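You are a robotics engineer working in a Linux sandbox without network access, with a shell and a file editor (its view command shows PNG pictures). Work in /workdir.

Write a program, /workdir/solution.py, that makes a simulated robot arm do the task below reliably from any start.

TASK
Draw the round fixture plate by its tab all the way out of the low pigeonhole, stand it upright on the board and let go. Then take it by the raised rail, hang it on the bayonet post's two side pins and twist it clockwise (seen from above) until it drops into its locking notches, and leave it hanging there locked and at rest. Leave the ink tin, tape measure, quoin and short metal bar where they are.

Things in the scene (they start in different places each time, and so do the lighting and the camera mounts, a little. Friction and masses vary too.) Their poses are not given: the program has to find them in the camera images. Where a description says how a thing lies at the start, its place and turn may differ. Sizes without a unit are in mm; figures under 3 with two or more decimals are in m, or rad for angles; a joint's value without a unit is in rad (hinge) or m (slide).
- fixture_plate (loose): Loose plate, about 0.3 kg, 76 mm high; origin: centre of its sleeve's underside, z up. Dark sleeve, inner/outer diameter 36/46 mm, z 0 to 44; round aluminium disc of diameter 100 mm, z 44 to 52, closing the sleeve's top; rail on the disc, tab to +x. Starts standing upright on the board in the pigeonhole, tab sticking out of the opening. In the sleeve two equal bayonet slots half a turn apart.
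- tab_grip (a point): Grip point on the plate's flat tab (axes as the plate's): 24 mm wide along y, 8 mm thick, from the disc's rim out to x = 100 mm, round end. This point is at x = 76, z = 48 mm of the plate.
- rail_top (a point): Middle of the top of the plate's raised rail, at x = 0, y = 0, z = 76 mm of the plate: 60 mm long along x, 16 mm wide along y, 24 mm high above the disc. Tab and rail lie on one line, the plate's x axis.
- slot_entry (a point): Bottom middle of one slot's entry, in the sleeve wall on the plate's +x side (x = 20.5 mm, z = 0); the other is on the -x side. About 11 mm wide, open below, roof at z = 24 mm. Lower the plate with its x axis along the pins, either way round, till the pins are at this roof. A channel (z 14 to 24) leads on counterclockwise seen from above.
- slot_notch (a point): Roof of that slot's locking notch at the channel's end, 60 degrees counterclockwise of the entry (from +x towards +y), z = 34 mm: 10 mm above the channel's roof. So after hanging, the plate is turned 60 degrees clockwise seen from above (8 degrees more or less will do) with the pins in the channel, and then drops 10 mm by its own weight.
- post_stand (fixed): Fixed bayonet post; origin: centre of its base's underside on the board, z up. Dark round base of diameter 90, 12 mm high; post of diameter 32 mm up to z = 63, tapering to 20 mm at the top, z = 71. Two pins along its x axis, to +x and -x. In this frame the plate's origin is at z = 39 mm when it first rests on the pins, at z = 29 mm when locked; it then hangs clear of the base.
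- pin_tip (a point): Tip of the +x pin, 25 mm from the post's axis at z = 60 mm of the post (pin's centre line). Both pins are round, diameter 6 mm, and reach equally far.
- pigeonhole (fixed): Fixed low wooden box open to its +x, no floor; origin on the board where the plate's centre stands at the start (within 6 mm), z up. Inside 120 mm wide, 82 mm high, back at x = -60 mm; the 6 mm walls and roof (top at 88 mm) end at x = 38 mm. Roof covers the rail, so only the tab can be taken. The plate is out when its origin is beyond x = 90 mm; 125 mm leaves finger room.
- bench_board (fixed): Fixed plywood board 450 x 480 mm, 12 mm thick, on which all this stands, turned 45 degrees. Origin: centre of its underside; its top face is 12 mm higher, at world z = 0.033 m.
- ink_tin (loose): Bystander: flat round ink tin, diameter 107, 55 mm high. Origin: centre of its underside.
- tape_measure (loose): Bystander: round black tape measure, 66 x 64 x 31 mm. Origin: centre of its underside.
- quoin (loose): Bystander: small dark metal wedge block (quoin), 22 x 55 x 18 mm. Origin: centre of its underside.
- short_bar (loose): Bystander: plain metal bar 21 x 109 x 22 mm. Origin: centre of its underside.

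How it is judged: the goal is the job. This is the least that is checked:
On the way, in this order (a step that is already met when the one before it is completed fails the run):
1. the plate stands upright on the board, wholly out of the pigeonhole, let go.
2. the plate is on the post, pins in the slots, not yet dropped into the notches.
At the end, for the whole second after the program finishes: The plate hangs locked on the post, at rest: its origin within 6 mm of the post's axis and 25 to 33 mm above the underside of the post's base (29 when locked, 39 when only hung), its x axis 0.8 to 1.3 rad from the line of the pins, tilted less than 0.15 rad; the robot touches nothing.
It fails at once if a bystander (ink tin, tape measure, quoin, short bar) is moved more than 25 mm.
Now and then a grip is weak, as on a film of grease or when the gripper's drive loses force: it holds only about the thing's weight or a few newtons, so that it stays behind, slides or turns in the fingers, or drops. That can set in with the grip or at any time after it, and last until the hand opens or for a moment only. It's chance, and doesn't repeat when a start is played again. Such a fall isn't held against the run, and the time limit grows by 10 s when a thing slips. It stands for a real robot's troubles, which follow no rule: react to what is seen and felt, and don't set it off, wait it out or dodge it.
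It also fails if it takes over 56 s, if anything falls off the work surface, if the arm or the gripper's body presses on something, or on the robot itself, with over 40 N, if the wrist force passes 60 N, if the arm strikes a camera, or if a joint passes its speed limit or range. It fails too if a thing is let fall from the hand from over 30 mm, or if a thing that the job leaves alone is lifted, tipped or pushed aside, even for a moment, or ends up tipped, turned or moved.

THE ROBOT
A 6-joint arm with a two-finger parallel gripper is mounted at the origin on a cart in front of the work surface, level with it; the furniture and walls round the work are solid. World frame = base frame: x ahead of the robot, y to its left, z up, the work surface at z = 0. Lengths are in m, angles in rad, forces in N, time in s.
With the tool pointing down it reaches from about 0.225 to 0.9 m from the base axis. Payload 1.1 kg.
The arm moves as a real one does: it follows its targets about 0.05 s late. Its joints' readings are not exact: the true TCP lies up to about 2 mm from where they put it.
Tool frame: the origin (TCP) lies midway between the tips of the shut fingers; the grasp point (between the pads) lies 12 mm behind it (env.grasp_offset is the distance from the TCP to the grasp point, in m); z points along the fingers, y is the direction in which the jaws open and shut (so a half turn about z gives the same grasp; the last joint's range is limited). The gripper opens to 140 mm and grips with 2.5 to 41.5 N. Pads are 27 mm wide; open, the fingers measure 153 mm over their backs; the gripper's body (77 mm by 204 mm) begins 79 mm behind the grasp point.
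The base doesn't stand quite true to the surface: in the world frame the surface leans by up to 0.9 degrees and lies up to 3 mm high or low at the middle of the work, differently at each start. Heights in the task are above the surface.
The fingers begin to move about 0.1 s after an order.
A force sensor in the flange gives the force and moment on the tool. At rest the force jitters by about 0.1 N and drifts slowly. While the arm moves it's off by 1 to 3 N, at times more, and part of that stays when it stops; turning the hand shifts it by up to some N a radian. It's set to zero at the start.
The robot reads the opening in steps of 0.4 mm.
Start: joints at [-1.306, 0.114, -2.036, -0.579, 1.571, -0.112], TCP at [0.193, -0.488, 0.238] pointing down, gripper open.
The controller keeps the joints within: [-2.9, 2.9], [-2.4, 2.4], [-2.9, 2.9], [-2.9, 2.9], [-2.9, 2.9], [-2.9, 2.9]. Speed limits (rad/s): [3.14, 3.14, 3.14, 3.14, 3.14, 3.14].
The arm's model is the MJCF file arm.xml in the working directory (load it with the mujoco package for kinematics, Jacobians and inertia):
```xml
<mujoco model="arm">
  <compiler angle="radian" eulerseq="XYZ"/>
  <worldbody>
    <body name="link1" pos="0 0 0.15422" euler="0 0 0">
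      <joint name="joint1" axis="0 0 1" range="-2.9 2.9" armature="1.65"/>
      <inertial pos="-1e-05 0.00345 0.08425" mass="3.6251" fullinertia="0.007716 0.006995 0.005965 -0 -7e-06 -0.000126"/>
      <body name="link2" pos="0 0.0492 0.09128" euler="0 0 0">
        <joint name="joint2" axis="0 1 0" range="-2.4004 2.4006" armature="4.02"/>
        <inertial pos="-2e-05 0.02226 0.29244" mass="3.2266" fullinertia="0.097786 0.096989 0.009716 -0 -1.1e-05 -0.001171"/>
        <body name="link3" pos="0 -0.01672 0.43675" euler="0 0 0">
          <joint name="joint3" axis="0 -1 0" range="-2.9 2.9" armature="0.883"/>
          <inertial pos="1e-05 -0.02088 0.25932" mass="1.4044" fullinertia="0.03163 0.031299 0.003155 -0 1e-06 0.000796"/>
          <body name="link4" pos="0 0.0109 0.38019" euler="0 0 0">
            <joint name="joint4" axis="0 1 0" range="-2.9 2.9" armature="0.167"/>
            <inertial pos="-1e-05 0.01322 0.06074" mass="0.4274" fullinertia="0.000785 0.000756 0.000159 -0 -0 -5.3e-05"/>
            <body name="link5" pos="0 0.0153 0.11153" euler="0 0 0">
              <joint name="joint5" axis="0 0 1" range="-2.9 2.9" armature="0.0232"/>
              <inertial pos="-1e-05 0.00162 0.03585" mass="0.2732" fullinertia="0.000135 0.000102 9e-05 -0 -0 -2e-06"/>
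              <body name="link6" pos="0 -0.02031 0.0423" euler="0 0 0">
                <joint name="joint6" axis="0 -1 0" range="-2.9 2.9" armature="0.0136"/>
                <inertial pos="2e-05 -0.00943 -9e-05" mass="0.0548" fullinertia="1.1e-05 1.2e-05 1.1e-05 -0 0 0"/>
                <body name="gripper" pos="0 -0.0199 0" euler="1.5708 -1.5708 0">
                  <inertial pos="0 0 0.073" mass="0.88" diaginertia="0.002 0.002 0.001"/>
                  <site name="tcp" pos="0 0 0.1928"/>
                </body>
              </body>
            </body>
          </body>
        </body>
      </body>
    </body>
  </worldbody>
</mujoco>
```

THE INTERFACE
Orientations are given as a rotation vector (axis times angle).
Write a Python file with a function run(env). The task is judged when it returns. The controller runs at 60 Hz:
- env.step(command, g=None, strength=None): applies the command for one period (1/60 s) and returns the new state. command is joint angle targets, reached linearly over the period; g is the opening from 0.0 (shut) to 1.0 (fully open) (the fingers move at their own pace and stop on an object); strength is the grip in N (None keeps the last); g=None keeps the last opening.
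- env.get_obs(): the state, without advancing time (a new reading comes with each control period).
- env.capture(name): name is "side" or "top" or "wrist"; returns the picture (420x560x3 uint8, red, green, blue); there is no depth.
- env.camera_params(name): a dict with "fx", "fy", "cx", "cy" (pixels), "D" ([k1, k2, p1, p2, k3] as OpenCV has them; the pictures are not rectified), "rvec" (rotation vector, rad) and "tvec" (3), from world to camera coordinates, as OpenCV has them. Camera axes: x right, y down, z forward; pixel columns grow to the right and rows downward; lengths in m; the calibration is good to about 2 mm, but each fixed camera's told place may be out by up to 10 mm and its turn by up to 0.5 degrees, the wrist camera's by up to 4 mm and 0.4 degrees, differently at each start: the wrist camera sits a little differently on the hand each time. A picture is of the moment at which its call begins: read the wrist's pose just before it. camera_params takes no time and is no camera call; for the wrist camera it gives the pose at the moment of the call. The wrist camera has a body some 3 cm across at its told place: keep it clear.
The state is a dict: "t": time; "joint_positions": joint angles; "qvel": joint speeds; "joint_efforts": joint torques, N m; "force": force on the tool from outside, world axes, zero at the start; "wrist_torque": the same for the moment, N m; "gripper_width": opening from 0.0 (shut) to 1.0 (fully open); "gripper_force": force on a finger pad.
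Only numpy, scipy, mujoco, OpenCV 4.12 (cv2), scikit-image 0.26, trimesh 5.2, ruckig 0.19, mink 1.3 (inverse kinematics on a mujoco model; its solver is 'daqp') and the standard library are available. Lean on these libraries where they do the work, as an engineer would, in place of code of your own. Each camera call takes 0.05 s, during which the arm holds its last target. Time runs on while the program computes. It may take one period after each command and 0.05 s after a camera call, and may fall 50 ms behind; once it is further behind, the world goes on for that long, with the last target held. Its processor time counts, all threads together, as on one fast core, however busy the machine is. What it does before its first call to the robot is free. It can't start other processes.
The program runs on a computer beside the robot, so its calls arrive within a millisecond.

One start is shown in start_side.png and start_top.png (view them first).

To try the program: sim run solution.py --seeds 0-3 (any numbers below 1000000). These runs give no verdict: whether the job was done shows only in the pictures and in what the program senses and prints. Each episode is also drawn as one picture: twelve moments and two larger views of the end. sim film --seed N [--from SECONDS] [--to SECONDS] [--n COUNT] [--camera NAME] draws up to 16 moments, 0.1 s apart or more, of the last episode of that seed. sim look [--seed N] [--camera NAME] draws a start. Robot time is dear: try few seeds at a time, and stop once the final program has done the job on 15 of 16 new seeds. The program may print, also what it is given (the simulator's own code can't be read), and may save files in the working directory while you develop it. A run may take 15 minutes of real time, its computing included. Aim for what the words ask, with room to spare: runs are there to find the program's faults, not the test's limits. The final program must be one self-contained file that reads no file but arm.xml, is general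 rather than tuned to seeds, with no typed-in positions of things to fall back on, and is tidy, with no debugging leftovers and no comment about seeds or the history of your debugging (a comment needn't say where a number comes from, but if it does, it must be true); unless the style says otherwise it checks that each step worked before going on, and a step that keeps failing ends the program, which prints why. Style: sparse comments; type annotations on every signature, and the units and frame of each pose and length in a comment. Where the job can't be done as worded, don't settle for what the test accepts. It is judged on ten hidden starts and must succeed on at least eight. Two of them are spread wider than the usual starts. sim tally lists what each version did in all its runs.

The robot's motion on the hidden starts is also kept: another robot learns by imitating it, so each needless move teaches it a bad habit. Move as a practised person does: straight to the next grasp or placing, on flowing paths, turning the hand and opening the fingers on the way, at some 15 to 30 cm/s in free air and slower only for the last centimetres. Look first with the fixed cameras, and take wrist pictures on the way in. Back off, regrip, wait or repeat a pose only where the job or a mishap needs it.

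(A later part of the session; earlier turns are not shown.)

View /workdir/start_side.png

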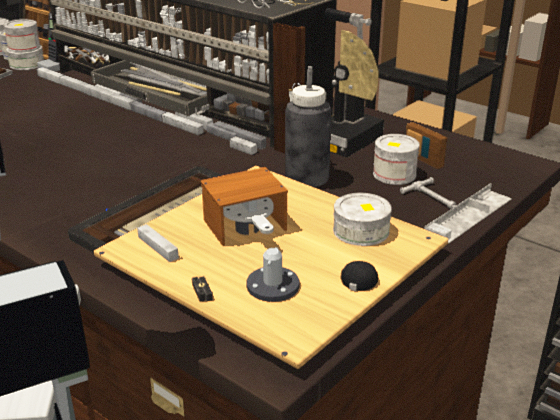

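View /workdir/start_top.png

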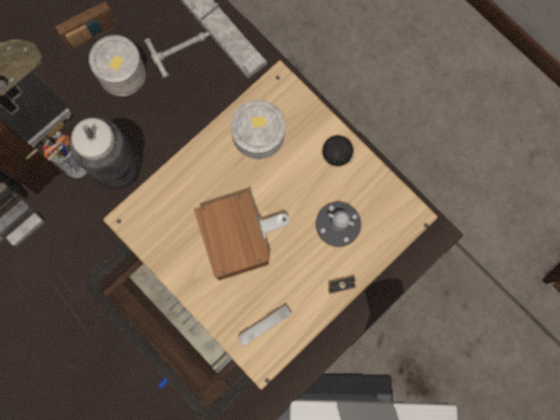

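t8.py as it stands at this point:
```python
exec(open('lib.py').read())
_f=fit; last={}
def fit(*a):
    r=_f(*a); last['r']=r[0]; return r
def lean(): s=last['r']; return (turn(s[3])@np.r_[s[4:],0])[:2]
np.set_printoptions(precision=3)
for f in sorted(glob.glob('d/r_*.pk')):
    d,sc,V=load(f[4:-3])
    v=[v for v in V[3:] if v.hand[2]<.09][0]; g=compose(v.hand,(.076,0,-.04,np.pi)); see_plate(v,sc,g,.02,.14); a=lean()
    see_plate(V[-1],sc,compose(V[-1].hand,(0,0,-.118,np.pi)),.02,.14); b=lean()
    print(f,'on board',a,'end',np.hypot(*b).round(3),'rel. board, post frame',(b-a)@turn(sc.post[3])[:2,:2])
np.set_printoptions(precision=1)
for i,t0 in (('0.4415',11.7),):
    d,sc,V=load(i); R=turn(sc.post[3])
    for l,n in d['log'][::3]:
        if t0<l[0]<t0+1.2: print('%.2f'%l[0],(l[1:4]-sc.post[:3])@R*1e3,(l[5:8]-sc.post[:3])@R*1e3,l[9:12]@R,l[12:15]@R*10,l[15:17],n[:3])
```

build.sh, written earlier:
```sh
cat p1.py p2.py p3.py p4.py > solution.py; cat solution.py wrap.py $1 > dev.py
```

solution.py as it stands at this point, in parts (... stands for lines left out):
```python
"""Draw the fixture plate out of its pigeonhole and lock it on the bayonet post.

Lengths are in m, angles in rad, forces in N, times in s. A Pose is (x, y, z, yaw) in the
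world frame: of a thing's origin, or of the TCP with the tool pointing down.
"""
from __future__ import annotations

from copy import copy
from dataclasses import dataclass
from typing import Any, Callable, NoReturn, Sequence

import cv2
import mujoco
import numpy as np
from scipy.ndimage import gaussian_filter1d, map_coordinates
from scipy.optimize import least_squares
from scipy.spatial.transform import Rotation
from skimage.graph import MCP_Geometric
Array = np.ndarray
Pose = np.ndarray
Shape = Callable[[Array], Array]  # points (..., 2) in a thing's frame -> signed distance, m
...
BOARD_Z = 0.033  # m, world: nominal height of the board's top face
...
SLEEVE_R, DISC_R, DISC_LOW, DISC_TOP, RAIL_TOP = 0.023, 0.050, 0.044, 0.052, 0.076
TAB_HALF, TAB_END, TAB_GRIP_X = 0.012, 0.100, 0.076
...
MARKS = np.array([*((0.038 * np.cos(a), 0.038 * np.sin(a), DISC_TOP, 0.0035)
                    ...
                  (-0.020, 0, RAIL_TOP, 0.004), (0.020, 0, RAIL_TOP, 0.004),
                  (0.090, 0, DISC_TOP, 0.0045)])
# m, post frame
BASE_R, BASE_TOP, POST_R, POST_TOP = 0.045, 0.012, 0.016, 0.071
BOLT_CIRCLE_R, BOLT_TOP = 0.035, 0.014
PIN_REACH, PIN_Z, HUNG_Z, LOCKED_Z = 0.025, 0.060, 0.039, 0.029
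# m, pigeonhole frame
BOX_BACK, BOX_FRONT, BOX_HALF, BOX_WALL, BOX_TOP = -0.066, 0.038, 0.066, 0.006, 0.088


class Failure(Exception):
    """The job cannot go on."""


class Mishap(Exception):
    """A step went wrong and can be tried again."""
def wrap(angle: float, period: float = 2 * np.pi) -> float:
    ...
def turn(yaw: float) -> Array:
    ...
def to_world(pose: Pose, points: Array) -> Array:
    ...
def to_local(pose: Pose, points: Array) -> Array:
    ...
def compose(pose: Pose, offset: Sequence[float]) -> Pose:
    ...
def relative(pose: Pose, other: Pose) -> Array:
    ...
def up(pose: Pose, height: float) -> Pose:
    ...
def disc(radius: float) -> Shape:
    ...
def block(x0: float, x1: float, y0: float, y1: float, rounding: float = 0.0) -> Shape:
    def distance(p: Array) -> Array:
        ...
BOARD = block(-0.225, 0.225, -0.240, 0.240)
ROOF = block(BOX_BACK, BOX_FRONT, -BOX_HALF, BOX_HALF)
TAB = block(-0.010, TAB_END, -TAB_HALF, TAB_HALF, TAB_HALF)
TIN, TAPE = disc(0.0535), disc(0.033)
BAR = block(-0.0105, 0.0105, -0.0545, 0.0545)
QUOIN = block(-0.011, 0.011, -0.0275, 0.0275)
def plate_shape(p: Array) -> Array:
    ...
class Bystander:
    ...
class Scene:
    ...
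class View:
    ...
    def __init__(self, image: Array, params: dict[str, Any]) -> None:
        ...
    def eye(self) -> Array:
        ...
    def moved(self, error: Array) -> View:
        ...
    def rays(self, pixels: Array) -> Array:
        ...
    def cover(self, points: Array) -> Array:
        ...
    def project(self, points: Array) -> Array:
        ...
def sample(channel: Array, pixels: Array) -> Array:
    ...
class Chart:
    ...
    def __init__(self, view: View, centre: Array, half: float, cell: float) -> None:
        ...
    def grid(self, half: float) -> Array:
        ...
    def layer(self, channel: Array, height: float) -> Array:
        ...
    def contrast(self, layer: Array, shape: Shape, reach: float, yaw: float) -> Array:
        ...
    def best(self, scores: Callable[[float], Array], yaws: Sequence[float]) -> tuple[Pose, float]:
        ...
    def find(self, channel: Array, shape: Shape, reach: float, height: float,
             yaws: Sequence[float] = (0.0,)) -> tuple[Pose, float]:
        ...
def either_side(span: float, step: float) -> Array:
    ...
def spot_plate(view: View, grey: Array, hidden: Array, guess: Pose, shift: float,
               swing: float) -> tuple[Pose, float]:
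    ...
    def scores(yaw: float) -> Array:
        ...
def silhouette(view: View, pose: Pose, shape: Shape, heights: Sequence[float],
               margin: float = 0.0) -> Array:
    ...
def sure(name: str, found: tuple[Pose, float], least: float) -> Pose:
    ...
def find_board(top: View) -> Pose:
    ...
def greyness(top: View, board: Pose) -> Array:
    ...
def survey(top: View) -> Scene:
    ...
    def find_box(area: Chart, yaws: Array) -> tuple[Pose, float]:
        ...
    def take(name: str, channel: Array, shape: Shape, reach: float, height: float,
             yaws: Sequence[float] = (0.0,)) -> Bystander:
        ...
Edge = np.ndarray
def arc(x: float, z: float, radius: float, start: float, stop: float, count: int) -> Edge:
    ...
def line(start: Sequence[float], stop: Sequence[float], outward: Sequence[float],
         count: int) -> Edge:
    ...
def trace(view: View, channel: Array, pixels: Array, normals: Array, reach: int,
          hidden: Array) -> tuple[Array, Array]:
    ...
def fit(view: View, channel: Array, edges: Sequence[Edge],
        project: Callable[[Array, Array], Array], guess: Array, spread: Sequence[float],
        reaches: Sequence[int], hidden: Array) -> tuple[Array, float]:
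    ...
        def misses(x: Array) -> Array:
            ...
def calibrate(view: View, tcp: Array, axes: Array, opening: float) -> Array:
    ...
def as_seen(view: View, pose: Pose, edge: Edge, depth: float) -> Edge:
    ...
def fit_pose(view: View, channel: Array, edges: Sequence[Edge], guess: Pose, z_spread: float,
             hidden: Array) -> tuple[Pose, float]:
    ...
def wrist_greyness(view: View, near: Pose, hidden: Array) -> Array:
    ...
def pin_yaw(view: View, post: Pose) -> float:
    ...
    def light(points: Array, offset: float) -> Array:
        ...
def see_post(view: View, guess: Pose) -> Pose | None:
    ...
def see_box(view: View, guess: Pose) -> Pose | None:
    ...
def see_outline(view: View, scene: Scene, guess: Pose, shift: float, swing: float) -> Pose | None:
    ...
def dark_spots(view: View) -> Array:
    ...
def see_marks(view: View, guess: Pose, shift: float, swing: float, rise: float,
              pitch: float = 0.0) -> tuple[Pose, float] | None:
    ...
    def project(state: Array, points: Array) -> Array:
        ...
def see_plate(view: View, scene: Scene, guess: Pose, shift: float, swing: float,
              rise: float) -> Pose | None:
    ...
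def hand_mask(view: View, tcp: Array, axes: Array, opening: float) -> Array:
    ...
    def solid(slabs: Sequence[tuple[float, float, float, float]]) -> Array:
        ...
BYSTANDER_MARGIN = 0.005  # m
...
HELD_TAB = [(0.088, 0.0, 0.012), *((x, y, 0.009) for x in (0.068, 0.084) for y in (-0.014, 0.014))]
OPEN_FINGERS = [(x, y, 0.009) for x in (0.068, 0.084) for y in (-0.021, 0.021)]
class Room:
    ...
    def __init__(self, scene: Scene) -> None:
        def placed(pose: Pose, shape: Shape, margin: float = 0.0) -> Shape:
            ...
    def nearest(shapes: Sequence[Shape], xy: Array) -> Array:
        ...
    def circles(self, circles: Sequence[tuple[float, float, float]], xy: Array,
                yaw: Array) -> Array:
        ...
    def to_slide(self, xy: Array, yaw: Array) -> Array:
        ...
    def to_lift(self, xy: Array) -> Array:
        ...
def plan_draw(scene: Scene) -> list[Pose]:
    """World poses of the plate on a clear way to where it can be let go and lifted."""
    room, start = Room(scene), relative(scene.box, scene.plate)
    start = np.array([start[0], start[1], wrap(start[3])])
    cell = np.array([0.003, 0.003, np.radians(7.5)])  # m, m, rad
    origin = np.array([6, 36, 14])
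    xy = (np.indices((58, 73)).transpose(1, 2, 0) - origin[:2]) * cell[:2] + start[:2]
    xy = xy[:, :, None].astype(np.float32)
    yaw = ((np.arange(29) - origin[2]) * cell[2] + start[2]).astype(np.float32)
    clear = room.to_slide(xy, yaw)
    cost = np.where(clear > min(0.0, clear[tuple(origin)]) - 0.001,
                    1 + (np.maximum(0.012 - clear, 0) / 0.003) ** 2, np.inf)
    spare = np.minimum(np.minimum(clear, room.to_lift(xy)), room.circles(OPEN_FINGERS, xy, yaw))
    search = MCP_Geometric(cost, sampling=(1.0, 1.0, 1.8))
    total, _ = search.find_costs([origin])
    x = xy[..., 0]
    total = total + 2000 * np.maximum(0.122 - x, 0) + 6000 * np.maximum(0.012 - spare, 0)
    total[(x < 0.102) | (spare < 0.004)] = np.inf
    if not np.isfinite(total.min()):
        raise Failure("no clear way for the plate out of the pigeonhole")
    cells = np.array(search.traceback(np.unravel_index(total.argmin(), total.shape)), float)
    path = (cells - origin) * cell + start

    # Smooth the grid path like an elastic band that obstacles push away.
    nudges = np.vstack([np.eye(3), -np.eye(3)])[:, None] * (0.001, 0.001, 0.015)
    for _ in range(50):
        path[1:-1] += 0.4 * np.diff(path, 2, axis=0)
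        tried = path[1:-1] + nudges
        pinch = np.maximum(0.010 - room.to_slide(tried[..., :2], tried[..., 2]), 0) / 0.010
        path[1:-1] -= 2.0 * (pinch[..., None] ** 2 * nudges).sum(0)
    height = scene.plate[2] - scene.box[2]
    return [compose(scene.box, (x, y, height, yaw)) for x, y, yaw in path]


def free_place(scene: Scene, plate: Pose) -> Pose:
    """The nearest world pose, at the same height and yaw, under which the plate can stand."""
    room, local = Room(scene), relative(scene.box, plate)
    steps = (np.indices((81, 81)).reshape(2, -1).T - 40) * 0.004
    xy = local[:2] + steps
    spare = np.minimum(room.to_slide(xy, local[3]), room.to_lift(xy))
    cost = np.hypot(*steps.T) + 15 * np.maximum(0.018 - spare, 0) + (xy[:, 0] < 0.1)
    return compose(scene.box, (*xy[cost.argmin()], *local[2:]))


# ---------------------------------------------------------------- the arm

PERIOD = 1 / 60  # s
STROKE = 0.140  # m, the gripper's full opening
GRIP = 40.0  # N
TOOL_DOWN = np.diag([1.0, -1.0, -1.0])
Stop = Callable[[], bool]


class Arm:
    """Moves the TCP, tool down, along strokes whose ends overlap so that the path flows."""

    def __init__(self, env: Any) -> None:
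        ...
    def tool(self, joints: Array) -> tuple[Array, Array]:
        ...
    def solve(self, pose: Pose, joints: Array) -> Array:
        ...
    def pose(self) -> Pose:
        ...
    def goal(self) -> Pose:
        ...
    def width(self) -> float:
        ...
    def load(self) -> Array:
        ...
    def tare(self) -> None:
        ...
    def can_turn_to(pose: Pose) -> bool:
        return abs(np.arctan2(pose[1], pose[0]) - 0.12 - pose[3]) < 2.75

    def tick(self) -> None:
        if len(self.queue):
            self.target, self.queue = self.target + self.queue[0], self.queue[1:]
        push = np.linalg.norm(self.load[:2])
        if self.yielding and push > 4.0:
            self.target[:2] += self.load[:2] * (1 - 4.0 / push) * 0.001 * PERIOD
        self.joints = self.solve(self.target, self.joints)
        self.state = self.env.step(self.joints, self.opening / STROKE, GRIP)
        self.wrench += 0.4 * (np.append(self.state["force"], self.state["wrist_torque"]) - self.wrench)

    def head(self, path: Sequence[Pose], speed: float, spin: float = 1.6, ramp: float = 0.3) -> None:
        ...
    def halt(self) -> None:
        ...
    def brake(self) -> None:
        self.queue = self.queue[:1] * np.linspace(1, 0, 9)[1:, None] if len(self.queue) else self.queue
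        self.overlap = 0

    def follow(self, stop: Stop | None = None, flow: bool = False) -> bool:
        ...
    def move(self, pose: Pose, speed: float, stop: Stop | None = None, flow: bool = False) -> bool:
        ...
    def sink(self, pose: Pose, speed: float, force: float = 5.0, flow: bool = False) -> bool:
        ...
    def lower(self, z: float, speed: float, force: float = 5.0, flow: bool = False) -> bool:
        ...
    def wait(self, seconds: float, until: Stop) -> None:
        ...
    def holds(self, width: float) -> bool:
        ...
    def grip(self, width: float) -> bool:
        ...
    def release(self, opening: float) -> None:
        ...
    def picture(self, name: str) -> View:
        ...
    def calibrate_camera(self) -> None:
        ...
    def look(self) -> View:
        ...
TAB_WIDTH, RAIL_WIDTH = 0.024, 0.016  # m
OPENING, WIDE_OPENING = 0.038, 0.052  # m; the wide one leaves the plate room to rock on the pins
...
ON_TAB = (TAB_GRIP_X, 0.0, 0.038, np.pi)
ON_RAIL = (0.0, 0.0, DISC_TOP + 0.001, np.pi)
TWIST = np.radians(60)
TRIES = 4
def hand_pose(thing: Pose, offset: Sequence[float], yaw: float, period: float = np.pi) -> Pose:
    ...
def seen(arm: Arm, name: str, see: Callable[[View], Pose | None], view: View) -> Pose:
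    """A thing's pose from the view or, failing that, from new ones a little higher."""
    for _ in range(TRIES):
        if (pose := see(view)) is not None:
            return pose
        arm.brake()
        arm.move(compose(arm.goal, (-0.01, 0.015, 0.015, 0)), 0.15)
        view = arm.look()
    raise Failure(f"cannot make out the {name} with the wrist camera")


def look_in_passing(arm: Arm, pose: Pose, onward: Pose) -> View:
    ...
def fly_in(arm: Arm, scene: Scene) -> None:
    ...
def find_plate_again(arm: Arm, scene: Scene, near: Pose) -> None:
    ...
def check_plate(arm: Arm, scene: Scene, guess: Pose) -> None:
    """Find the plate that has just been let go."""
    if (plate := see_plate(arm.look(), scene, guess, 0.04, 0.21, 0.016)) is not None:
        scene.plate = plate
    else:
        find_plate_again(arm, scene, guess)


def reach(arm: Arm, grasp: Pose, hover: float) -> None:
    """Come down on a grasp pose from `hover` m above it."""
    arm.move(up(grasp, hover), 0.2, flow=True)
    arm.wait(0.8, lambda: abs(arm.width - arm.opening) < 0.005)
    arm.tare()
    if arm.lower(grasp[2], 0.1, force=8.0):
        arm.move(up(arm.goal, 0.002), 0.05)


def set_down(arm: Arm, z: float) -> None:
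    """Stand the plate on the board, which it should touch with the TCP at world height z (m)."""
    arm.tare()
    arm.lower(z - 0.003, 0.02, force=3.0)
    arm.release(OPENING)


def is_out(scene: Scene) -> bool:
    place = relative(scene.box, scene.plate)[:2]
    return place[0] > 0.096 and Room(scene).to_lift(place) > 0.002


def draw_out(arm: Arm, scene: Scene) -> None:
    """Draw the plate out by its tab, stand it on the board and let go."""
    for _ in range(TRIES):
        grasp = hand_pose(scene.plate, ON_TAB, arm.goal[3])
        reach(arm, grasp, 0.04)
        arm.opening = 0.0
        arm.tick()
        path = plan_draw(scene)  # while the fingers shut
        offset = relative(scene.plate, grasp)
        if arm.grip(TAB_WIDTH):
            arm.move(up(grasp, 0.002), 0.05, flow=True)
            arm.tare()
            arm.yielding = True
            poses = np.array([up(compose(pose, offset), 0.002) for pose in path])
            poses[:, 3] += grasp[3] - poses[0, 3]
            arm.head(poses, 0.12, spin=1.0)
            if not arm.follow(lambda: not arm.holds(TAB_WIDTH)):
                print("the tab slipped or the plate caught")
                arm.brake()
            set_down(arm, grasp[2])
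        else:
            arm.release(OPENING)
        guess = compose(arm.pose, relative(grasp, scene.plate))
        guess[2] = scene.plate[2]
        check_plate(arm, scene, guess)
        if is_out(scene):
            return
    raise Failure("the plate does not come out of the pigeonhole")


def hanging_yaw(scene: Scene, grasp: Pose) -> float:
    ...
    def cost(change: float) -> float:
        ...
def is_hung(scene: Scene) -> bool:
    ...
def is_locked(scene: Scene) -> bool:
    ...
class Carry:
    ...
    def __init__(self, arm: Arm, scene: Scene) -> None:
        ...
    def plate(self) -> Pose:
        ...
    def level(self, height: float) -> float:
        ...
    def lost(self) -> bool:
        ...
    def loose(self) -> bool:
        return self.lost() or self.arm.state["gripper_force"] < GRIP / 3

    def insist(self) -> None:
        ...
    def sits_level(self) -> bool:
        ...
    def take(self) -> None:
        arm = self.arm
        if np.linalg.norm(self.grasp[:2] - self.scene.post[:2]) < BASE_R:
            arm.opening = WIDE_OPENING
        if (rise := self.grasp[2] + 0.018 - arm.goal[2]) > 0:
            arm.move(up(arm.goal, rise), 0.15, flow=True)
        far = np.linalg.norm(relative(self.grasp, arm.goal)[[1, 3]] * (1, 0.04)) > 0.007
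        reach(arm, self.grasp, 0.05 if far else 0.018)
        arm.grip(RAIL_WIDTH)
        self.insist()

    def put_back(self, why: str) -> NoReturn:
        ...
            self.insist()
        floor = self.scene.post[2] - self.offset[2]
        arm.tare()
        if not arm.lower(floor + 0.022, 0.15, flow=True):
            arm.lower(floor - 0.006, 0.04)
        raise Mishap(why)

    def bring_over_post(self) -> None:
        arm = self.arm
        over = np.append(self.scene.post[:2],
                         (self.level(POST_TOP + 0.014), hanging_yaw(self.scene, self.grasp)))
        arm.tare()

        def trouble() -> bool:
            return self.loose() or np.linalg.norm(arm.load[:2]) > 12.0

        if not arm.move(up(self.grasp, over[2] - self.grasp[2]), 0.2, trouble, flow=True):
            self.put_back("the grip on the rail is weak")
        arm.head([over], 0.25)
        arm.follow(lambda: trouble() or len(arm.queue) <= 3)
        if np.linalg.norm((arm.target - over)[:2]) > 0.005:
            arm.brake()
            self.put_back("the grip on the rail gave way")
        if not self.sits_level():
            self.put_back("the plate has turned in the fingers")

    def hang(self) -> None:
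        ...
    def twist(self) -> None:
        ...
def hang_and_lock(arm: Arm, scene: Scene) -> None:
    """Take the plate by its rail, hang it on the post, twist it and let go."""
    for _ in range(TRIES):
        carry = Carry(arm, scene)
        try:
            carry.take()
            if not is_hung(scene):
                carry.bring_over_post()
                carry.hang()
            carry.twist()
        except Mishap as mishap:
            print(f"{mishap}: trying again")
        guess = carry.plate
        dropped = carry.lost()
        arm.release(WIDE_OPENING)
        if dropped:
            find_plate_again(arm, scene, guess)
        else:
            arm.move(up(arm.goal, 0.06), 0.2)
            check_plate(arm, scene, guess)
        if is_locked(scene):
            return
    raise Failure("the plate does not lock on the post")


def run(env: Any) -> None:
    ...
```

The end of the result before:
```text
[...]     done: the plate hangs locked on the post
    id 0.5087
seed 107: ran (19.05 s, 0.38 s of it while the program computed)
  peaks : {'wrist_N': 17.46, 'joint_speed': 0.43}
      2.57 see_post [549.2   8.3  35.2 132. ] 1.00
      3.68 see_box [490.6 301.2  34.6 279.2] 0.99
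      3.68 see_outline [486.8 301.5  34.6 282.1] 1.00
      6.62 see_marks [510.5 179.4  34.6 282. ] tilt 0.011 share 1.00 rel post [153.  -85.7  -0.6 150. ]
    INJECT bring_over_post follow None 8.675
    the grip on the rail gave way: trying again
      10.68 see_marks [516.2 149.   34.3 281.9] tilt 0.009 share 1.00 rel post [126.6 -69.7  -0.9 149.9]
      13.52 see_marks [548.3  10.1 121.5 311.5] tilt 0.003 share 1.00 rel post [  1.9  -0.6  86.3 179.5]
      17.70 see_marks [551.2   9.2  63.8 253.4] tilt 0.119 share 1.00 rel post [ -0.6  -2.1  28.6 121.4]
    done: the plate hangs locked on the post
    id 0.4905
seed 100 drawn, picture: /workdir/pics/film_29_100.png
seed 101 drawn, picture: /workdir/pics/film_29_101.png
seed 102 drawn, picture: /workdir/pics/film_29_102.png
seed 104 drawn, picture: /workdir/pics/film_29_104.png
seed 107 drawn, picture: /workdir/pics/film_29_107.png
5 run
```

```bash
cd /workdir; python3 -c "
exec(open('lib.py').read())
o=[]
for i,k in (('0.4295',5),('0.5150',4),('0.5087',-1)):
    d,sc,V=load(i); o.append(V[k].im)
cv2.imwrite('m.png',np.hstack(o))"; sim film --seed 102 --from 9.3 --to 10.4 --n 6 --camera side; sim film --seed 104 --from 15.2 --to 17 --n 6 --camera wrist
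```

View /workdir/m.png

```text
picture: /workdir/pics/part_2_102.png
picture: /workdir/pics/part_3_104.png
```

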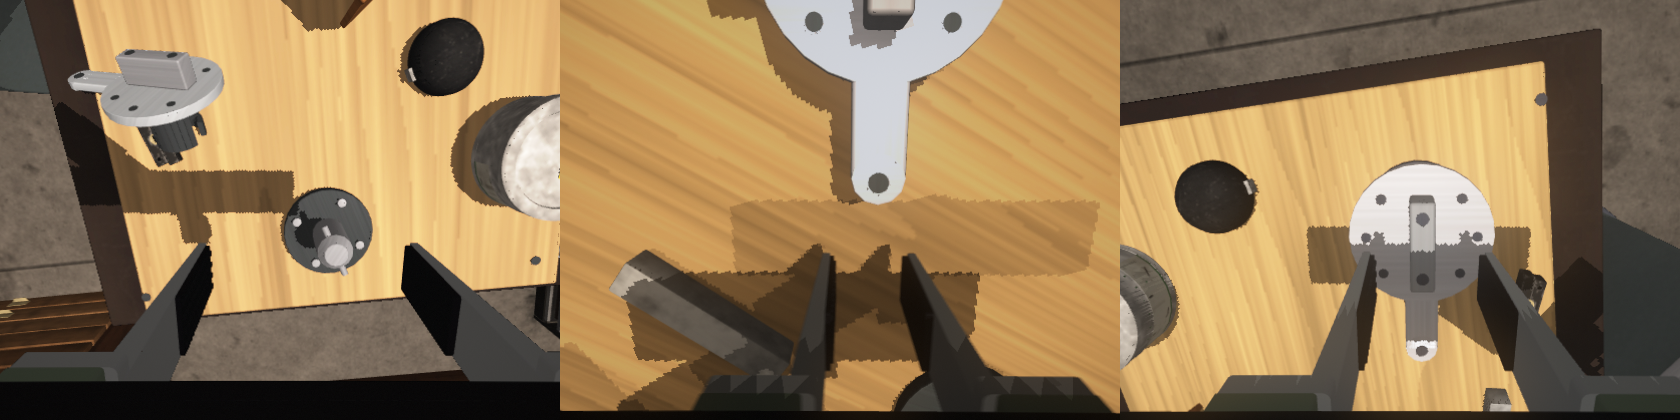

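View /workdir/pics/part_2_102.png

View /workdir/pics/part_3_104.png

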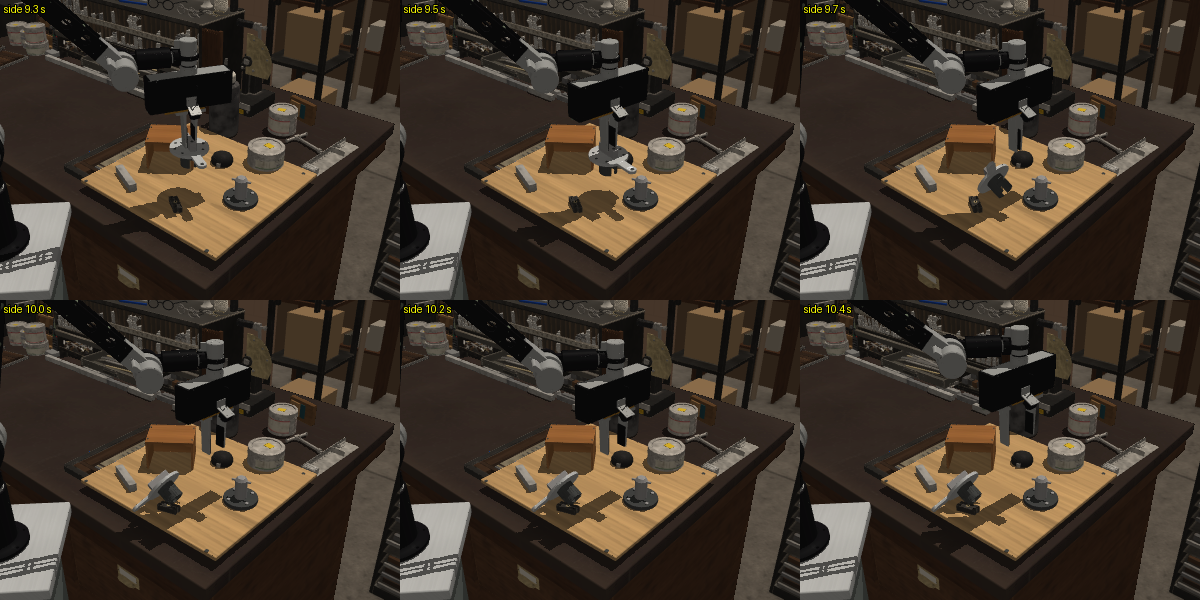

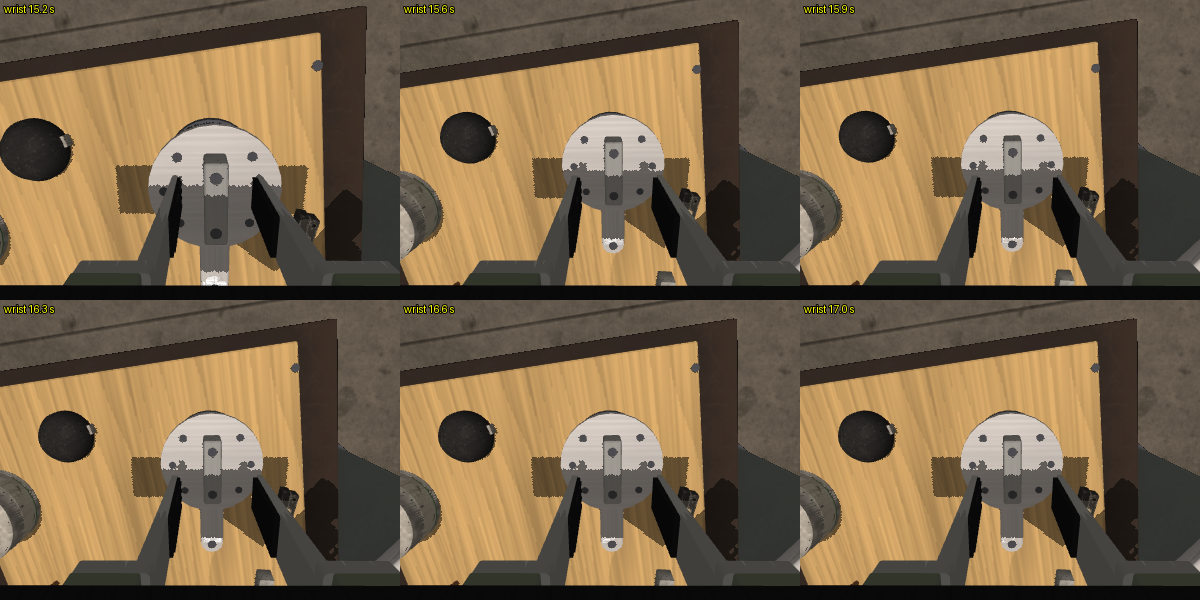

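```bash
cd /workdir; cat > t8.py <<'E'
exec(open('lib.py').read())
_f=fit; last={}
def fit(*a):
    r=_f(*a); last['r']=r[0]; return r
np.set_printoptions(precision=3)
R=lambda a: turn(a)[:2,:2]
for f in sorted(glob.glob('d/r_*.pk')):
    d,sc,V=load(f[4:-3]); W=[r[3]['gripper_width']*140 for r in d['rec']]
    try:
        v=[v for v in V[3:] if v.hand[2]<.09][-1]; assert see_marks(v,compose(v.hand,(.076,0,-.04,np.pi)),.02,.14,.008); a=last['r']
        v=[v for v,w in zip(V,W) if w<20][-1]; assert see_marks(v,compose(v.hand,(0,0,-.055,np.pi)),.02,0,.008); h=last['r']
        v=V[-1]; assert see_marks(v,np.r_[up(sc.post,.029)[:3],v.hand[3]+np.pi],.02,.14,.008); e=last['r']
    except Exception: continue
    r=least_squares(lambda x:np.r_[x[:2]@R(a[3])+x[2:4]-a[4:],x[2]-h[4],(x[:2]+x[4]*R(sc.post[3])[:,0])@R(e[3])+x[2:4]-e[4:],.4*x[3],.15*x[:2]],np.zeros(5)).x
    print(f[4:-3],'board',r[:2],'cam',r[2:4],'stop %.3f world %.3f measured %.3f'%(abs(r[4]),np.linalg.norm(r[:2]+r[4]*R(sc.post[3])[:,0]),np.hypot(*e[4:])))
np.set_printoptions(precision=1)
d,sc,V=load('0.5087'); R=turn(sc.post[3])
for l,n in d['log'][::3]:
    if 14.4<l[0]<15.3: print('%.2f'%l[0],(l[1:4]-sc.post[:3])@R*1e3,(l[5:8]-sc.post[:3])@R*1e3,l[9:12]@R,l[12:15]@R*10,l[15:17],n[:3])
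E
python3 t8.py
```

```text
0.4058 board [ 0.006 -0.004] cam [-0.003  0.001] stop 0.130 world 0.136 measured 0.135
0.4415 board [-0.006 -0.004] cam [-0. -0.] stop 0.133 world 0.135 measured 0.135
0.4433 board [-0.012 -0.01 ] cam [-0.003 -0.009] stop 0.136 world 0.143 measured 0.134
0.4444 board [-0.012 -0.003] cam [ 0.001 -0.001] stop 0.123 world 0.114 measured 0.114
0.4613 board [ 0.006 -0.007] cam [-0. -0.] stop 0.133 world 0.141 measured 0.141
0.4905 board [-0.005  0.007] cam [-0.001 -0.003] stop 0.130 world 0.121 measured 0.119
0.4973 board [-0.008  0.011] cam [-0.001 -0.002] stop 0.129 world 0.115 measured 0.113
0.5087 board [0.005 0.006] cam [0.003 0.001] stop 0.020 world 0.015 measured 0.018
0.5123 board [-0.001 -0.005] cam [ 0.    -0.001] stop 0.132 world 0.136 measured 0.135
0.5138 board [-0.008  0.007] cam [ 0.001 -0.001] stop 0.117 world 0.123 measured 0.123
0.5150 board [-0.003  0.007] cam [-0.002  0.001] stop 0.130 world 0.123 measured 0.123
0.5193 board [-0.001  0.007] cam [-0.001 -0.001] stop 0.133 world 0.130 measured 0.129
0.5277 board [-0.008 -0.015] cam [ 0.    -0.001] stop 0.128 world 0.143 measured 0.142
14.43 [-0.5 -2.7 87.3] [-0.2 -2.2 89.8] [ 0.8  2.1 -2.6] [5.2 1.  0.1] [16.1 39.2] ['follow', 'sink', 'lower']
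14.47 [-0.5 -2.7 85.8] [-0.5 -2.2 87.5] [-0.2  2.8 -2.8] [ 4.7  0.8 -0.1] [16.1 39.2] ['follow', 'sink', 'lower']
14.53 [-0.5 -2.7 84.8] [-0.8 -2.2 85.4] [ 0.   1.8 -3.5] [ 3.6  0.4 -0.1] [16.1 39.2] ['follow', 'sink', 'lower']
14.57 [-0.5 -2.7 84. ] [-0.9 -2.2 84.1] [ 0.4  2.  -2.5] [ 4.   0.3 -0. ] [16.1 39.2] ['follow', 'sink', 'lower']
14.62 [-0.5 -2.7 83.3] [-0.8 -2.2 83.4] [ 0.2  2.2 -2.1] [4.9 1.  0.1] [16.1 39.2] ['follow', 'sink', 'lower']
14.68 [-0.5 -2.7 82.6] [-0.7 -2.2 82.9] [-0.8  3.  -2.2] [ 5.8  1.5 -0. ] [16.1 39.2] ['follow', 'sink', 'lower']
14.72 [-0.5 -2.7 81.8] [-0.6 -2.2 82.3] [-1.2  3.2 -2.3] [6.6 1.7 0. ] [16.1 39.2] ['follow', 'sink', 'lower']
14.78 [-0.5 -2.7 81.1] [-0.4 -2.2 81.9] [-2.6  3.1  1.7] [7.6 6.1 0.2] [16.1 39.2] ['follow', 'sink', 'lower']
14.82 [-0.3 -2.2 81.7] [-0.1 -2.1 81.6] [-3.7  3.5  4.4] [9.  8.9 0.4] [16.1 39.3] ['wait', 'release', 'hang_and_lock']
14.88 [-0.3 -2.2 81.7] [-0.1 -2.  81.7] [-3.   2.9  2.6] [6.6 7.1 0.3] [16.1 39.3] ['wait', 'release', 'hang_and_lock']
14.93 [-0.3 -2.2 81.7] [-0.1 -2.7 81.8] [-0.3 -1.7  0.4] [-1.1  0.2  0. ] [18.3  0. ] ['wait', 'release', 'hang_and_lock']
14.97 [-0.3 -2.2 81.7] [-0.  -2.7 81.8] [-0.1 -0.3 -0.1] [-0.1 -0.   0. ] [26.2  0. ] ['wait', 'release', 'hang_and_lock']
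15.03 [-0.3 -2.2 81.7] [-0.1 -2.7 81.8] [-0.2 -0.  -0.1] [ 0.  -0.   0.1] [36.3  0. ] ['wait', 'release', 'hang_and_lock']
15.07 [-0.3 -2.2 81.7] [-0.1 -2.6 81.8] [-0.2  0.1  0.4] [ 0.2  0.2 -0. ] [45.6  0. ] ['wait', 'release', 'hang_and_lock']
15.12 [-0.3 -2.2 81.8] [-0.  -2.5 81.8] [-0.1 -0.   0.4] [ 0.  -0.1  0.1] [49.7  0. ] ['follow', 'move', 'hang_and_lock']
15.18 [-0.3 -2.2 82.6] [-0.2 -2.4 81.7] [0.1 0.5 0.1] [ 0.  -0.1 -0. ] [51.2  0. ] ['follow', 'move', 'hang_and_lock']
15.22 [-0.3 -2.2 85.4] [-0.6 -2.3 82.2] [ 0.5  0.1 -0.3] [ 0.  -0.  -0.1] [51.6  0. ] ['follow', 'move', 'hang_and_lock']
15.28 [-0.3 -2.2 91.1] [-1.2 -2.2 84.4] [-0.2  0.5 -1.2] [ 0.  -0.1 -0.1] [52.  0.] ['follow', 'move', 'hang_and_lock']
```

```bash
cd /workdir; python3 - <<'E'
import glob,pickle,numpy as np
for f in sorted(glob.glob('d/r_*.pk')):
    L=pickle.load(open(f,'rb'))['log']; print(f[4:-3],round(min(l[16] for l,n in L if 'bring_over_post' in n),1),end='; ')
s=open('p4.py').read()
s=s.replace("guess, 0.04, 0.21, 0.016))","guess, 0.07, 0.28, 0.016))")
s=s.replace('''    arm.move(up(grasp, hover), 0.2, flow=True)
''','''    if (rise := grasp[2] + hover - arm.goal[2]) > 0.005:
        arm.move(up(arm.goal, rise), 0.15, flow=True)
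    arm.move(up(grasp, hover), 0.2, flow=True)
''')
s=s.replace('''        if (rise := self.grasp[2] + 0.018 - arm.goal[2]) > 0:
            arm.move(up(arm.goal, rise), 0.15, flow=True)
        far = np.linalg.norm(relative(self.grasp, arm.goal)[[1, 3]] * (1, 0.04)) > 0.007
        reach(arm, self.grasp, 0.05 if far else 0.018)
''','''        _, aside, _, skew = relative(self.grasp, arm.goal)
        astride = abs(aside) + 0.04 * abs(skew) < 0.007  # the rail can pass between the fingers
        reach(arm, self.grasp, 0.02 if astride else 0.05)
''')
s=s.replace('< GRIP / 3','< 0.7 * GRIP')
a=s.index("        def trouble()"); b=s.index("        if not self.sits_level():\n            self.put_back")
s=s[:a]+'''        def left() -> float:
            return float(np.linalg.norm((arm.target - over)[:2]))

        def trouble() -> bool:
            struck = np.linalg.norm(arm.load[:2]) > 12.0
            return struck or self.lost() or (self.loose() and left() > 0.045)

        if not arm.move(up(self.grasp, over[2] - self.grasp[2]), 0.2, trouble, flow=True):
            self.put_back("the grip on the rail is weak")
        arm.head([over], 0.25)
        arm.follow(lambda: trouble() or len(arm.queue) <= 3)
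        if left() > 0.005:
            arm.brake()
            self.put_back("the grip on the rail gave way")
'''+s[b:]
s=s.replace('''    for _ in range(TRIES):
        carry = Carry''','''    for _ in range(TRIES):
        if scene.plate[2] < scene.box[2] + 0.008 and not can_lift(scene):
            draw_out(arm, scene)
        carry = Carry''')
a=s.index("def is_out"); b=s.index("def draw_out")
s=s[:a]+'''def can_lift(scene: Scene) -> bool:
    return bool(Room(scene).to_lift(relative(scene.box, scene.plate)[:2]) > 0.002)


'''+s[b:]
s=s.replace("if is_out(scene):","if relative(scene.box, scene.plate)[0] > OUT_X + 0.006 and can_lift(scene):")
s=s.replace('''        return abs(np.arctan2(pose[1], pose[0]) - 0.12 - pose[3]) < 2.75''','''        """Whether the last joint stays well within its range at this world pose."""
        base = np.arctan2(pose[1], pose[0]) - np.arcsin(ARM_OFFSET / np.hypot(*pose[:2]))
        return bool(abs(base - pose[3]) < 2.75)''').replace("TOOL_DOWN = ","ARM_OFFSET = 0.0587  # m, from the base axis to the upright plane in which the TCP moves\nTOOL_DOWN = ")
s=s.replace('''        self.queue = self.queue[:1] * np.linspace(1, 0, 9)[1:, None] if len(self.queue) else self.queue
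''','''        if len(self.queue):
            self.queue = self.queue[0] * np.linspace(1, 0, 9)[1:, None]
''')
s=s.replace('''    for _ in range(TRIES):
        if (pose := see(view)) is not None:
            return pose
        arm.brake()
        arm.move(compose(arm.goal, (-0.01, 0.015, 0.015, 0)), 0.15)
        view = arm.look()
''','''    for attempt in range(TRIES):
        if attempt:
            arm.move(compose(arm.goal, (-0.01, 0.015, 0.015, 0)), 0.15)
            view = arm.look()
        if (pose := see(view)) is not None:
            return pose
''')
s=s.replace('''            arm.move(up(grasp, 0.002), 0.05, flow=True)
            arm.tare()''','''            lift = arm.goal[2] - grasp[2] + 0.002  # m, just off the board
            arm.move(up(grasp, lift), 0.05, flow=True)
            arm.tare()''').replace("up(compose(pose, offset), 0.002)","up(compose(pose, offset), lift)")
open('p4.py','w').write(s)
s=open('p1.py').read().replace("0.066, 0.006, 0.088\n","0.066, 0.006, 0.088\nOUT_X = 0.090\n").replace("from copy import copy","from copy import copy")
s=s.replace('''world frame: of a thing's origin, or of the TCP with the tool pointing down.''','''world frame: of a thing's origin, or of the TCP with the tool pointing down. The frame of a Pose
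has its z axis up. Offsets given to compose() are in that frame.''')
open('p1.py','w').write(s)
s=open('p3.py').read().replace("(x < 0.102)","(x < OUT_X + 0.012)").replace("(xy[:, 0] < 0.1)","(xy[:, 0] < OUT_X + 0.01)").replace("np.maximum(0.122 - x, 0)","np.maximum(OUT_X + 0.032 - x, 0)")
open('p3.py','w').write(s)
E
sh build.sh; echo; awk 'length>100{print FILENAME":"FNR": "length}' p[1-4].py; python3 -m pyflakes solution.py 2>&1 | head; cat p1.py | sed -n '1,50p;195,290p'; sed -n 1,125p p2.py
```

```text
0.4058 40.0; 0.4295 0.0; 0.4415 40.0; 0.4433 22.5; 0.4444 40.0; 0.4613 40.0; 
p1.py:305: 102
p2.py:131: 108
p3.py:37: 101
p4.py:81: 103
p4.py:83: 101
p4.py:102: 103
p4.py:106: 103
p4.py:123: 101
"""Draw the fixture plate out of its pigeonhole and lock it on the bayonet post.

Lengths are in m, angles in rad, forces in N, times in s. A Pose is (x, y, z, yaw) in the
world frame: of a thing's origin, or of the TCP with the tool pointing down.
"""
from __future__ import annotations

from copy import copy
from dataclasses import dataclass
from typing import Any, Callable, NoReturn, Sequence

import cv2
import mujoco
import numpy as np
from scipy.ndimage import gaussian_filter1d, map_coordinates
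from scipy.optimize import least_squares
from scipy.spatial.transform import Rotation
from skimage.graph import MCP_Geometric

Array = np.ndarray
Pose = np.ndarray
Shape = Callable[[Array], Array]  # points (..., 2) in a thing's frame -> signed distance, m

cv2.setNumThreads(1)

BOARD_Z = 0.033  # m, world: nominal height of the board's top face
# m, plate frame
SLEEVE_R, DISC_R, DISC_LOW, DISC_TOP, RAIL_TOP = 0.023, 0.050, 0.044, 0.052, 0.076
TAB_HALF, TAB_END, TAB_GRIP_X = 0.012, 0.100, 0.076
# The plate's dark round marks: x, y, z and radius; m, plate frame.
MARKS = np.array([*((0.038 * np.cos(a), 0.038 * np.sin(a), DISC_TOP, 0.0035)
                    for a in np.radians([45, 90, 135, -45, -90, -135])),
                  (-0.020, 0, RAIL_TOP, 0.004), (0.020, 0, RAIL_TOP, 0.004),
                  (0.090, 0, DISC_TOP, 0.0045)])
# m, post frame
BASE_R, BASE_TOP, POST_R, POST_TOP = 0.045, 0.012, 0.016, 0.071
BOLT_CIRCLE_R, BOLT_TOP = 0.035, 0.014
PIN_REACH, PIN_Z, HUNG_Z, LOCKED_Z = 0.025, 0.060, 0.039, 0.029
# m, pigeonhole frame
BOX_BACK, BOX_FRONT, BOX_HALF, BOX_WALL, BOX_TOP = -0.066, 0.038, 0.066, 0.006, 0.088


class Failure(Exception):
    """The job cannot go on."""


class Mishap(Exception):
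    """A step went wrong and can be tried again."""


        return np.stack(np.meshgrid(ticks, ticks, indexing="ij"), -1)

    def layer(self, channel: Array, height: float) -> Array:
        """The channel as it lies on the plane `height` m above the board."""
        points = np.dstack([self.xy, np.full(self.xy.shape[:2], BOARD_Z + height)])
        return np.nan_to_num(sample(channel, self.view.project(points)))

    def contrast(self, layer: Array, shape: Shape, reach: float, yaw: float) -> Array:
        """For each place of the shape, the layer's mean inside it less the mean round it."""
        distance = shape(self.grid(reach + 5 * self.cell) @ turn(yaw)[:2, :2]) / self.cell
        inside = np.clip(0.5 - distance, 0, 1)
        rim = np.clip(4.5 - distance, 0, 1) - inside
        kernel = (inside / inside.sum() - rim / rim.sum()).astype(np.float32)
        return cv2.filter2D(layer, -1, kernel, borderType=cv2.BORDER_CONSTANT)

    def best(self, scores: Callable[[float], Array], yaws: Sequence[float]) -> tuple[Pose, float]:
        found = []
        for yaw in yaws:
            _, score, _, (j, i) = cv2.minMaxLoc(scores(yaw))
            found.append((np.array([*self.xy[i, j], BOARD_Z, yaw]), score))
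        return max(found, key=lambda item: item[1])

    def find(self, channel: Array, shape: Shape, reach: float, height: float,
             yaws: Sequence[float] = (0.0,)) -> tuple[Pose, float]:
        """Where a shape that extends `reach` (m) from its origin stands out most, and how much."""
        layer = self.layer(channel, height)
        return self.best(lambda yaw: self.contrast(layer, shape, reach, yaw), yaws)


def either_side(span: float, step: float) -> Array:
    return np.linspace(-span, span, 2 * round(span / step) + 1)


def spot_plate(view: View, grey: Array, hidden: Array, guess: Pose, shift: float,
               swing: float) -> tuple[Pose, float]:
    """Rough pose of the partly hidden plate within `shift` (m) and `swing` (rad) of the guess."""
    chart = Chart(view, guess, TAB_END + shift, 0.002)
    layer = chart.layer(np.float32(grey - 0.5) * ~hidden, guess[2] - BOARD_Z + DISC_TOP)
    far = np.linalg.norm(chart.xy - guess[:2], axis=-1) > shift

    def scores(yaw: float) -> Array:
        distance = plate_shape(chart.grid(TAB_END + 0.002) @ turn(yaw)[:2, :2])
        inside = np.clip(0.5 - distance / chart.cell, 0, 1)
        return cv2.filter2D(layer, -1, inside / inside.sum()) - far

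    rough, score = chart.best(scores, guess[3] + either_side(swing, 0.05))
    return up(rough, guess[2] - rough[2]), score


def silhouette(view: View, pose: Pose, shape: Shape, heights: Sequence[float],
               margin: float = 0.0) -> Array:
    """Picture mask of a convex outline grown by `margin`, swept between heights (m, its frame)."""
    angles = np.linspace(0, 2 * np.pi, 180, endpoint=False)
    rays = np.column_stack([np.cos(angles), np.sin(angles)])
    radii = np.full((len(rays), 1), 0.4)
    for _ in range(12):
        radii -= shape(rays * radii)[:, None] - margin
    points = np.vstack([np.column_stack([rays * radii, np.full(len(rays), z)]) for z in heights])
    return view.cover(to_world(pose, points))


def sure(name: str, found: tuple[Pose, float], least: float) -> Pose:
    if found[1] < least:
        raise Failure(f"cannot find the {name} in the top picture")
    return found[0]


def find_board(top: View) -> Pose:
    wood = ((top.colour[..., 0] + top.colour[..., 1]) / 2 - top.colour[..., 2]).clip(0, 255)
    _, mask = cv2.threshold(wood.astype(np.uint8), 0, 1, cv2.THRESH_OTSU)
    eye, axis = top.eye, top.rotation[2]
    chart = Chart(top, eye + axis * (BOARD_Z - eye[2]) / axis[2], 0.5, 0.005)
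    found = chart.find(mask.astype(np.float32), BOARD, 0.33, 0.0, (np.pi / 4, -np.pi / 4))
    return sure("board", found, 0.4)


def greyness(top: View, board: Pose) -> Array:
    """1 where something on the board is grey, 0 where it has the colour of wood."""
    on_board = silhouette(top, board, BOARD, [0.0], -0.004)
    return np.clip((np.median(top.yellow[on_board]) - top.yellow) / 0.22, 0, 1) * on_board


def survey(top: View) -> Scene:
    """Rough world poses of everything on the board, from the top camera."""
    board = find_board(top)
    chart = Chart(top, board, 0.33, 0.003)
    grey = greyness(top, board)
    on_board = silhouette(top, board, BOARD, [0.0], -0.006)
    brown = top.red + top.yellow
    brown = np.clip((brown - np.median(brown[on_board]) - 0.05) / 0.3, 0, 1)

    def find_box(area: Chart, yaws: Array) -> tuple[Pose, float]:
        roof, tab = area.layer(brown, BOX_TOP), area.layer(grey, DISC_TOP)
        return area.best(lambda yaw: area.contrast(roof, ROOF, 0.095, yaw)
                         + 0.45 * area.contrast(tab, TAB, TAB_END, yaw), yaws)



# An Edge is an array (n, 2, 3): n points and their outward directions, m, in a thing's frame.
Edge = np.ndarray


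def arc(x: float, z: float, radius: float, start: float, stop: float, count: int) -> Edge:
    angles = np.linspace(start, stop, count)
    outward = np.column_stack([np.cos(angles), np.sin(angles), np.zeros(count)])
    return np.stack([outward * radius + (x, 0, z), outward], 1)


def line(start: Sequence[float], stop: Sequence[float], outward: Sequence[float],
         count: int) -> Edge:
    return np.stack([np.linspace(start, stop, count), np.tile(outward, (count, 1))], 1)


def trace(view: View, channel: Array, pixels: Array, normals: Array, reach: int,
          hidden: Array) -> tuple[Array, Array]:
    """Where the channel falls along each normal, within `reach` pixels, and where that is sure."""
    steps = np.arange(-reach - 4, reach + 4.1, 0.5)
    rays = pixels[:, None] + steps[:, None] * normals[:, None]
    values = sample(np.where(hidden, np.float32(np.nan), channel), rays)
    fall = np.nan_to_num(values[:, 4:-12] - values[:, 12:-4])
    fall = gaussian_filter1d(fall, 1.5, axis=1)
    rough = fall.argmax(1) + 8
    # The colour gradient places an edge without the bias of a colour ratio.
    slope = np.linalg.norm(np.gradient(np.nan_to_num(sample(view.colour, rays)), axis=1), axis=2)
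    near = rough[:, None] + np.arange(-5, 6)
    slope = np.take_along_axis(slope, near, 1)
    weight = np.maximum(slope - 0.6 * slope.max(1, keepdims=True), 1e-9)
    offset = (weight * steps[near]).sum(1) / weight.sum(1)
    valid = (fall.max(1) > 0.08) & np.isfinite(values[:, len(steps) // 2])
    return pixels + offset[:, None] * normals, valid


def fit(view: View, channel: Array, edges: Sequence[Edge],
        project: Callable[[Array, Array], Array], guess: Array, spread: Sequence[float],
        reaches: Sequence[int], hidden: Array) -> tuple[Array, float]:
    """Fit the parameters of project(parameters, points) to the picture's edges.

    `spread` is how far each may be off the guess. Also returns the share of edge that fits.
    """
    points, outward = np.concatenate(edges).swapaxes(0, 1)
    along = np.concatenate([np.gradient(edge[:, 0], axis=0) for edge in edges])
    scaled, share = np.zeros(len(guess)), 0.0
    for reach in reaches:
        now = guess + scaled * spread
        pixels = project(now, points)
        normals = (project(now, points + 0.1 * along) - pixels)[:, ::-1] * (1, -1)
        side = np.sign(((project(now, points + 0.001 * outward) - pixels) * normals).sum(1))
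        normals *= (side / np.linalg.norm(normals, axis=1))[:, None]
        found, valid = trace(view, channel, pixels, normals, reach, hidden)
        if valid.sum() < 15:
            return guess, 0.0

        def misses(x: Array) -> Array:
            return ((project(guess + x * spread, points) - found) * normals).sum(1)[valid]

        for _ in range(2):
            weight = 1 / (1 + (misses(scaled) / (0.6 * reach)) ** 2)
            scaled = least_squares(lambda x: np.append(weight * misses(x), x), scaled,
                                   method="lm", xtol=1e-2, ftol=1e-2, x_scale=1.0).x
        in_sight = sample(hidden.astype(np.float32), pixels[None]) == 0
        share = (np.abs(misses(scaled)) < 1.5).sum() / in_sight.sum()
    return guess + scaled * spread, share


def calibrate(view: View, tcp: Array, axes: Array, opening: float) -> Array:
    """The wrist camera's mounting error (see View.moved), from where it sees the black pads.

    tcp (m) and axes are the tool frame's in the world; opening is in m.
    """
    half, length, tip = 0.0135, 0.0598, -0.0006  # m, tool frame
    edges = []
    for side in (-1, 1):
        face, back = side * (opening / 2 + 0.0008), side * (opening / 2 + 0.0012)
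        edges += [line((-0.010, face, tip), (0.010, face, tip), (0, 0, 1), 15),
                  line((-0.010, back, -length), (0.010, back, -length), (0, 0, -1), 15),
                  line((half, back, -0.005), (half, back, 0.005 - length), (1, 0, 0), 20),
                  line((-half, face, -0.005), (-half, face, 0.005 - length), (-1, 0, 0), 20)]
    error, share = fit(view, -view.light, edges,
                       lambda e, p: view.moved(e).project(p @ axes.T + tcp), np.zeros(6),
                       [0.002] * 3 + [0.003] * 3, (12, 5, 2), np.zeros_like(view.hidden))
    return error if share > 0.5 else np.zeros(6)


def as_seen(view: View, pose: Pose, edge: Edge, depth: float) -> Edge:
    """A top edge, lowered by `depth` (m) wherever the camera sees the wall below it."""
    eye = (view.eye - pose[:3]) @ turn(pose[3])
    seen = edge.copy()
    seen[:, 0, 2] -= depth * (((eye - edge[:, 0]) * edge[:, 1]).sum(1) > 0)
    return seen


def fit_pose(view: View, channel: Array, edges: Sequence[Edge], guess: Pose, z_spread: float,
             hidden: Array) -> tuple[Pose, float]:
    return fit(view, channel, edges, lambda pose, p: view.project(to_world(pose, p)), guess,
               (0.01, 0.01, z_spread, 0.1), (10, 4, 2), hidden)


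def wrist_greyness(view: View, near: Pose, hidden: Array) -> Array:
    """1 where the picture is grey, 0 where it has the colour of the board round `near`."""
    around = Chart(view, near, 0.14, 0.005).layer(np.where(hidden, np.nan, view.yellow), 0.0)
    wood = np.percentile(around[around != 0], 60) if around.any() else 0.0
    return np.clip((wood - 0.08 - view.yellow) / 0.2, 0, 1).astype(np.float32) * ~hidden


def pin_yaw(view: View, post: Pose) -> float:
    """World yaw of the pins, from the bright pins and the four bolt heads diagonal to them."""
    yaws = np.radians(np.arange(0, 180, 0.5))

    def light(points: Array, offset: float) -> Array:
        spun = (points[:, 0] + 1j * points[:, 1]) * np.exp(1j * (yaws[:, None] + offset))
        world = np.dstack([spun.real, spun.imag, np.broadcast_to(points[:, 2], spun.shape)])
        return sample(view.light, view.project(world + post[:3]))

    pin = np.linspace((0.018, 0, PIN_Z + 0.001), (0.024, 0, PIN_Z + 0.001), 6)  # m, post frame
    head, around = (arc(BOLT_CIRCLE_R, BOLT_TOP, r, 0, 5.5, 8)[:, 0] for r in (0.0025, 0.006))
    score = np.zeros(len(yaws))
    for offset in (0, np.pi):
        middle = np.mean([light(pin + (0, y, 0), offset) for y in (-0.0015, 0, 0.0015)], 0)
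        flanks = np.maximum(*(light(pin + (0, y, 0), offset) for y in (-0.0048, 0.0048)))
        score += np.nan_to_num(middle - flanks).clip(-0.1, 0.4).mean(1)
    for offset in np.pi / 4 + np.arange(4) * np.pi / 2:
Traceback (most recent call last):
  File "<stdin>", line 3, in <module>
ValueError: min() iterable argument is empty
```

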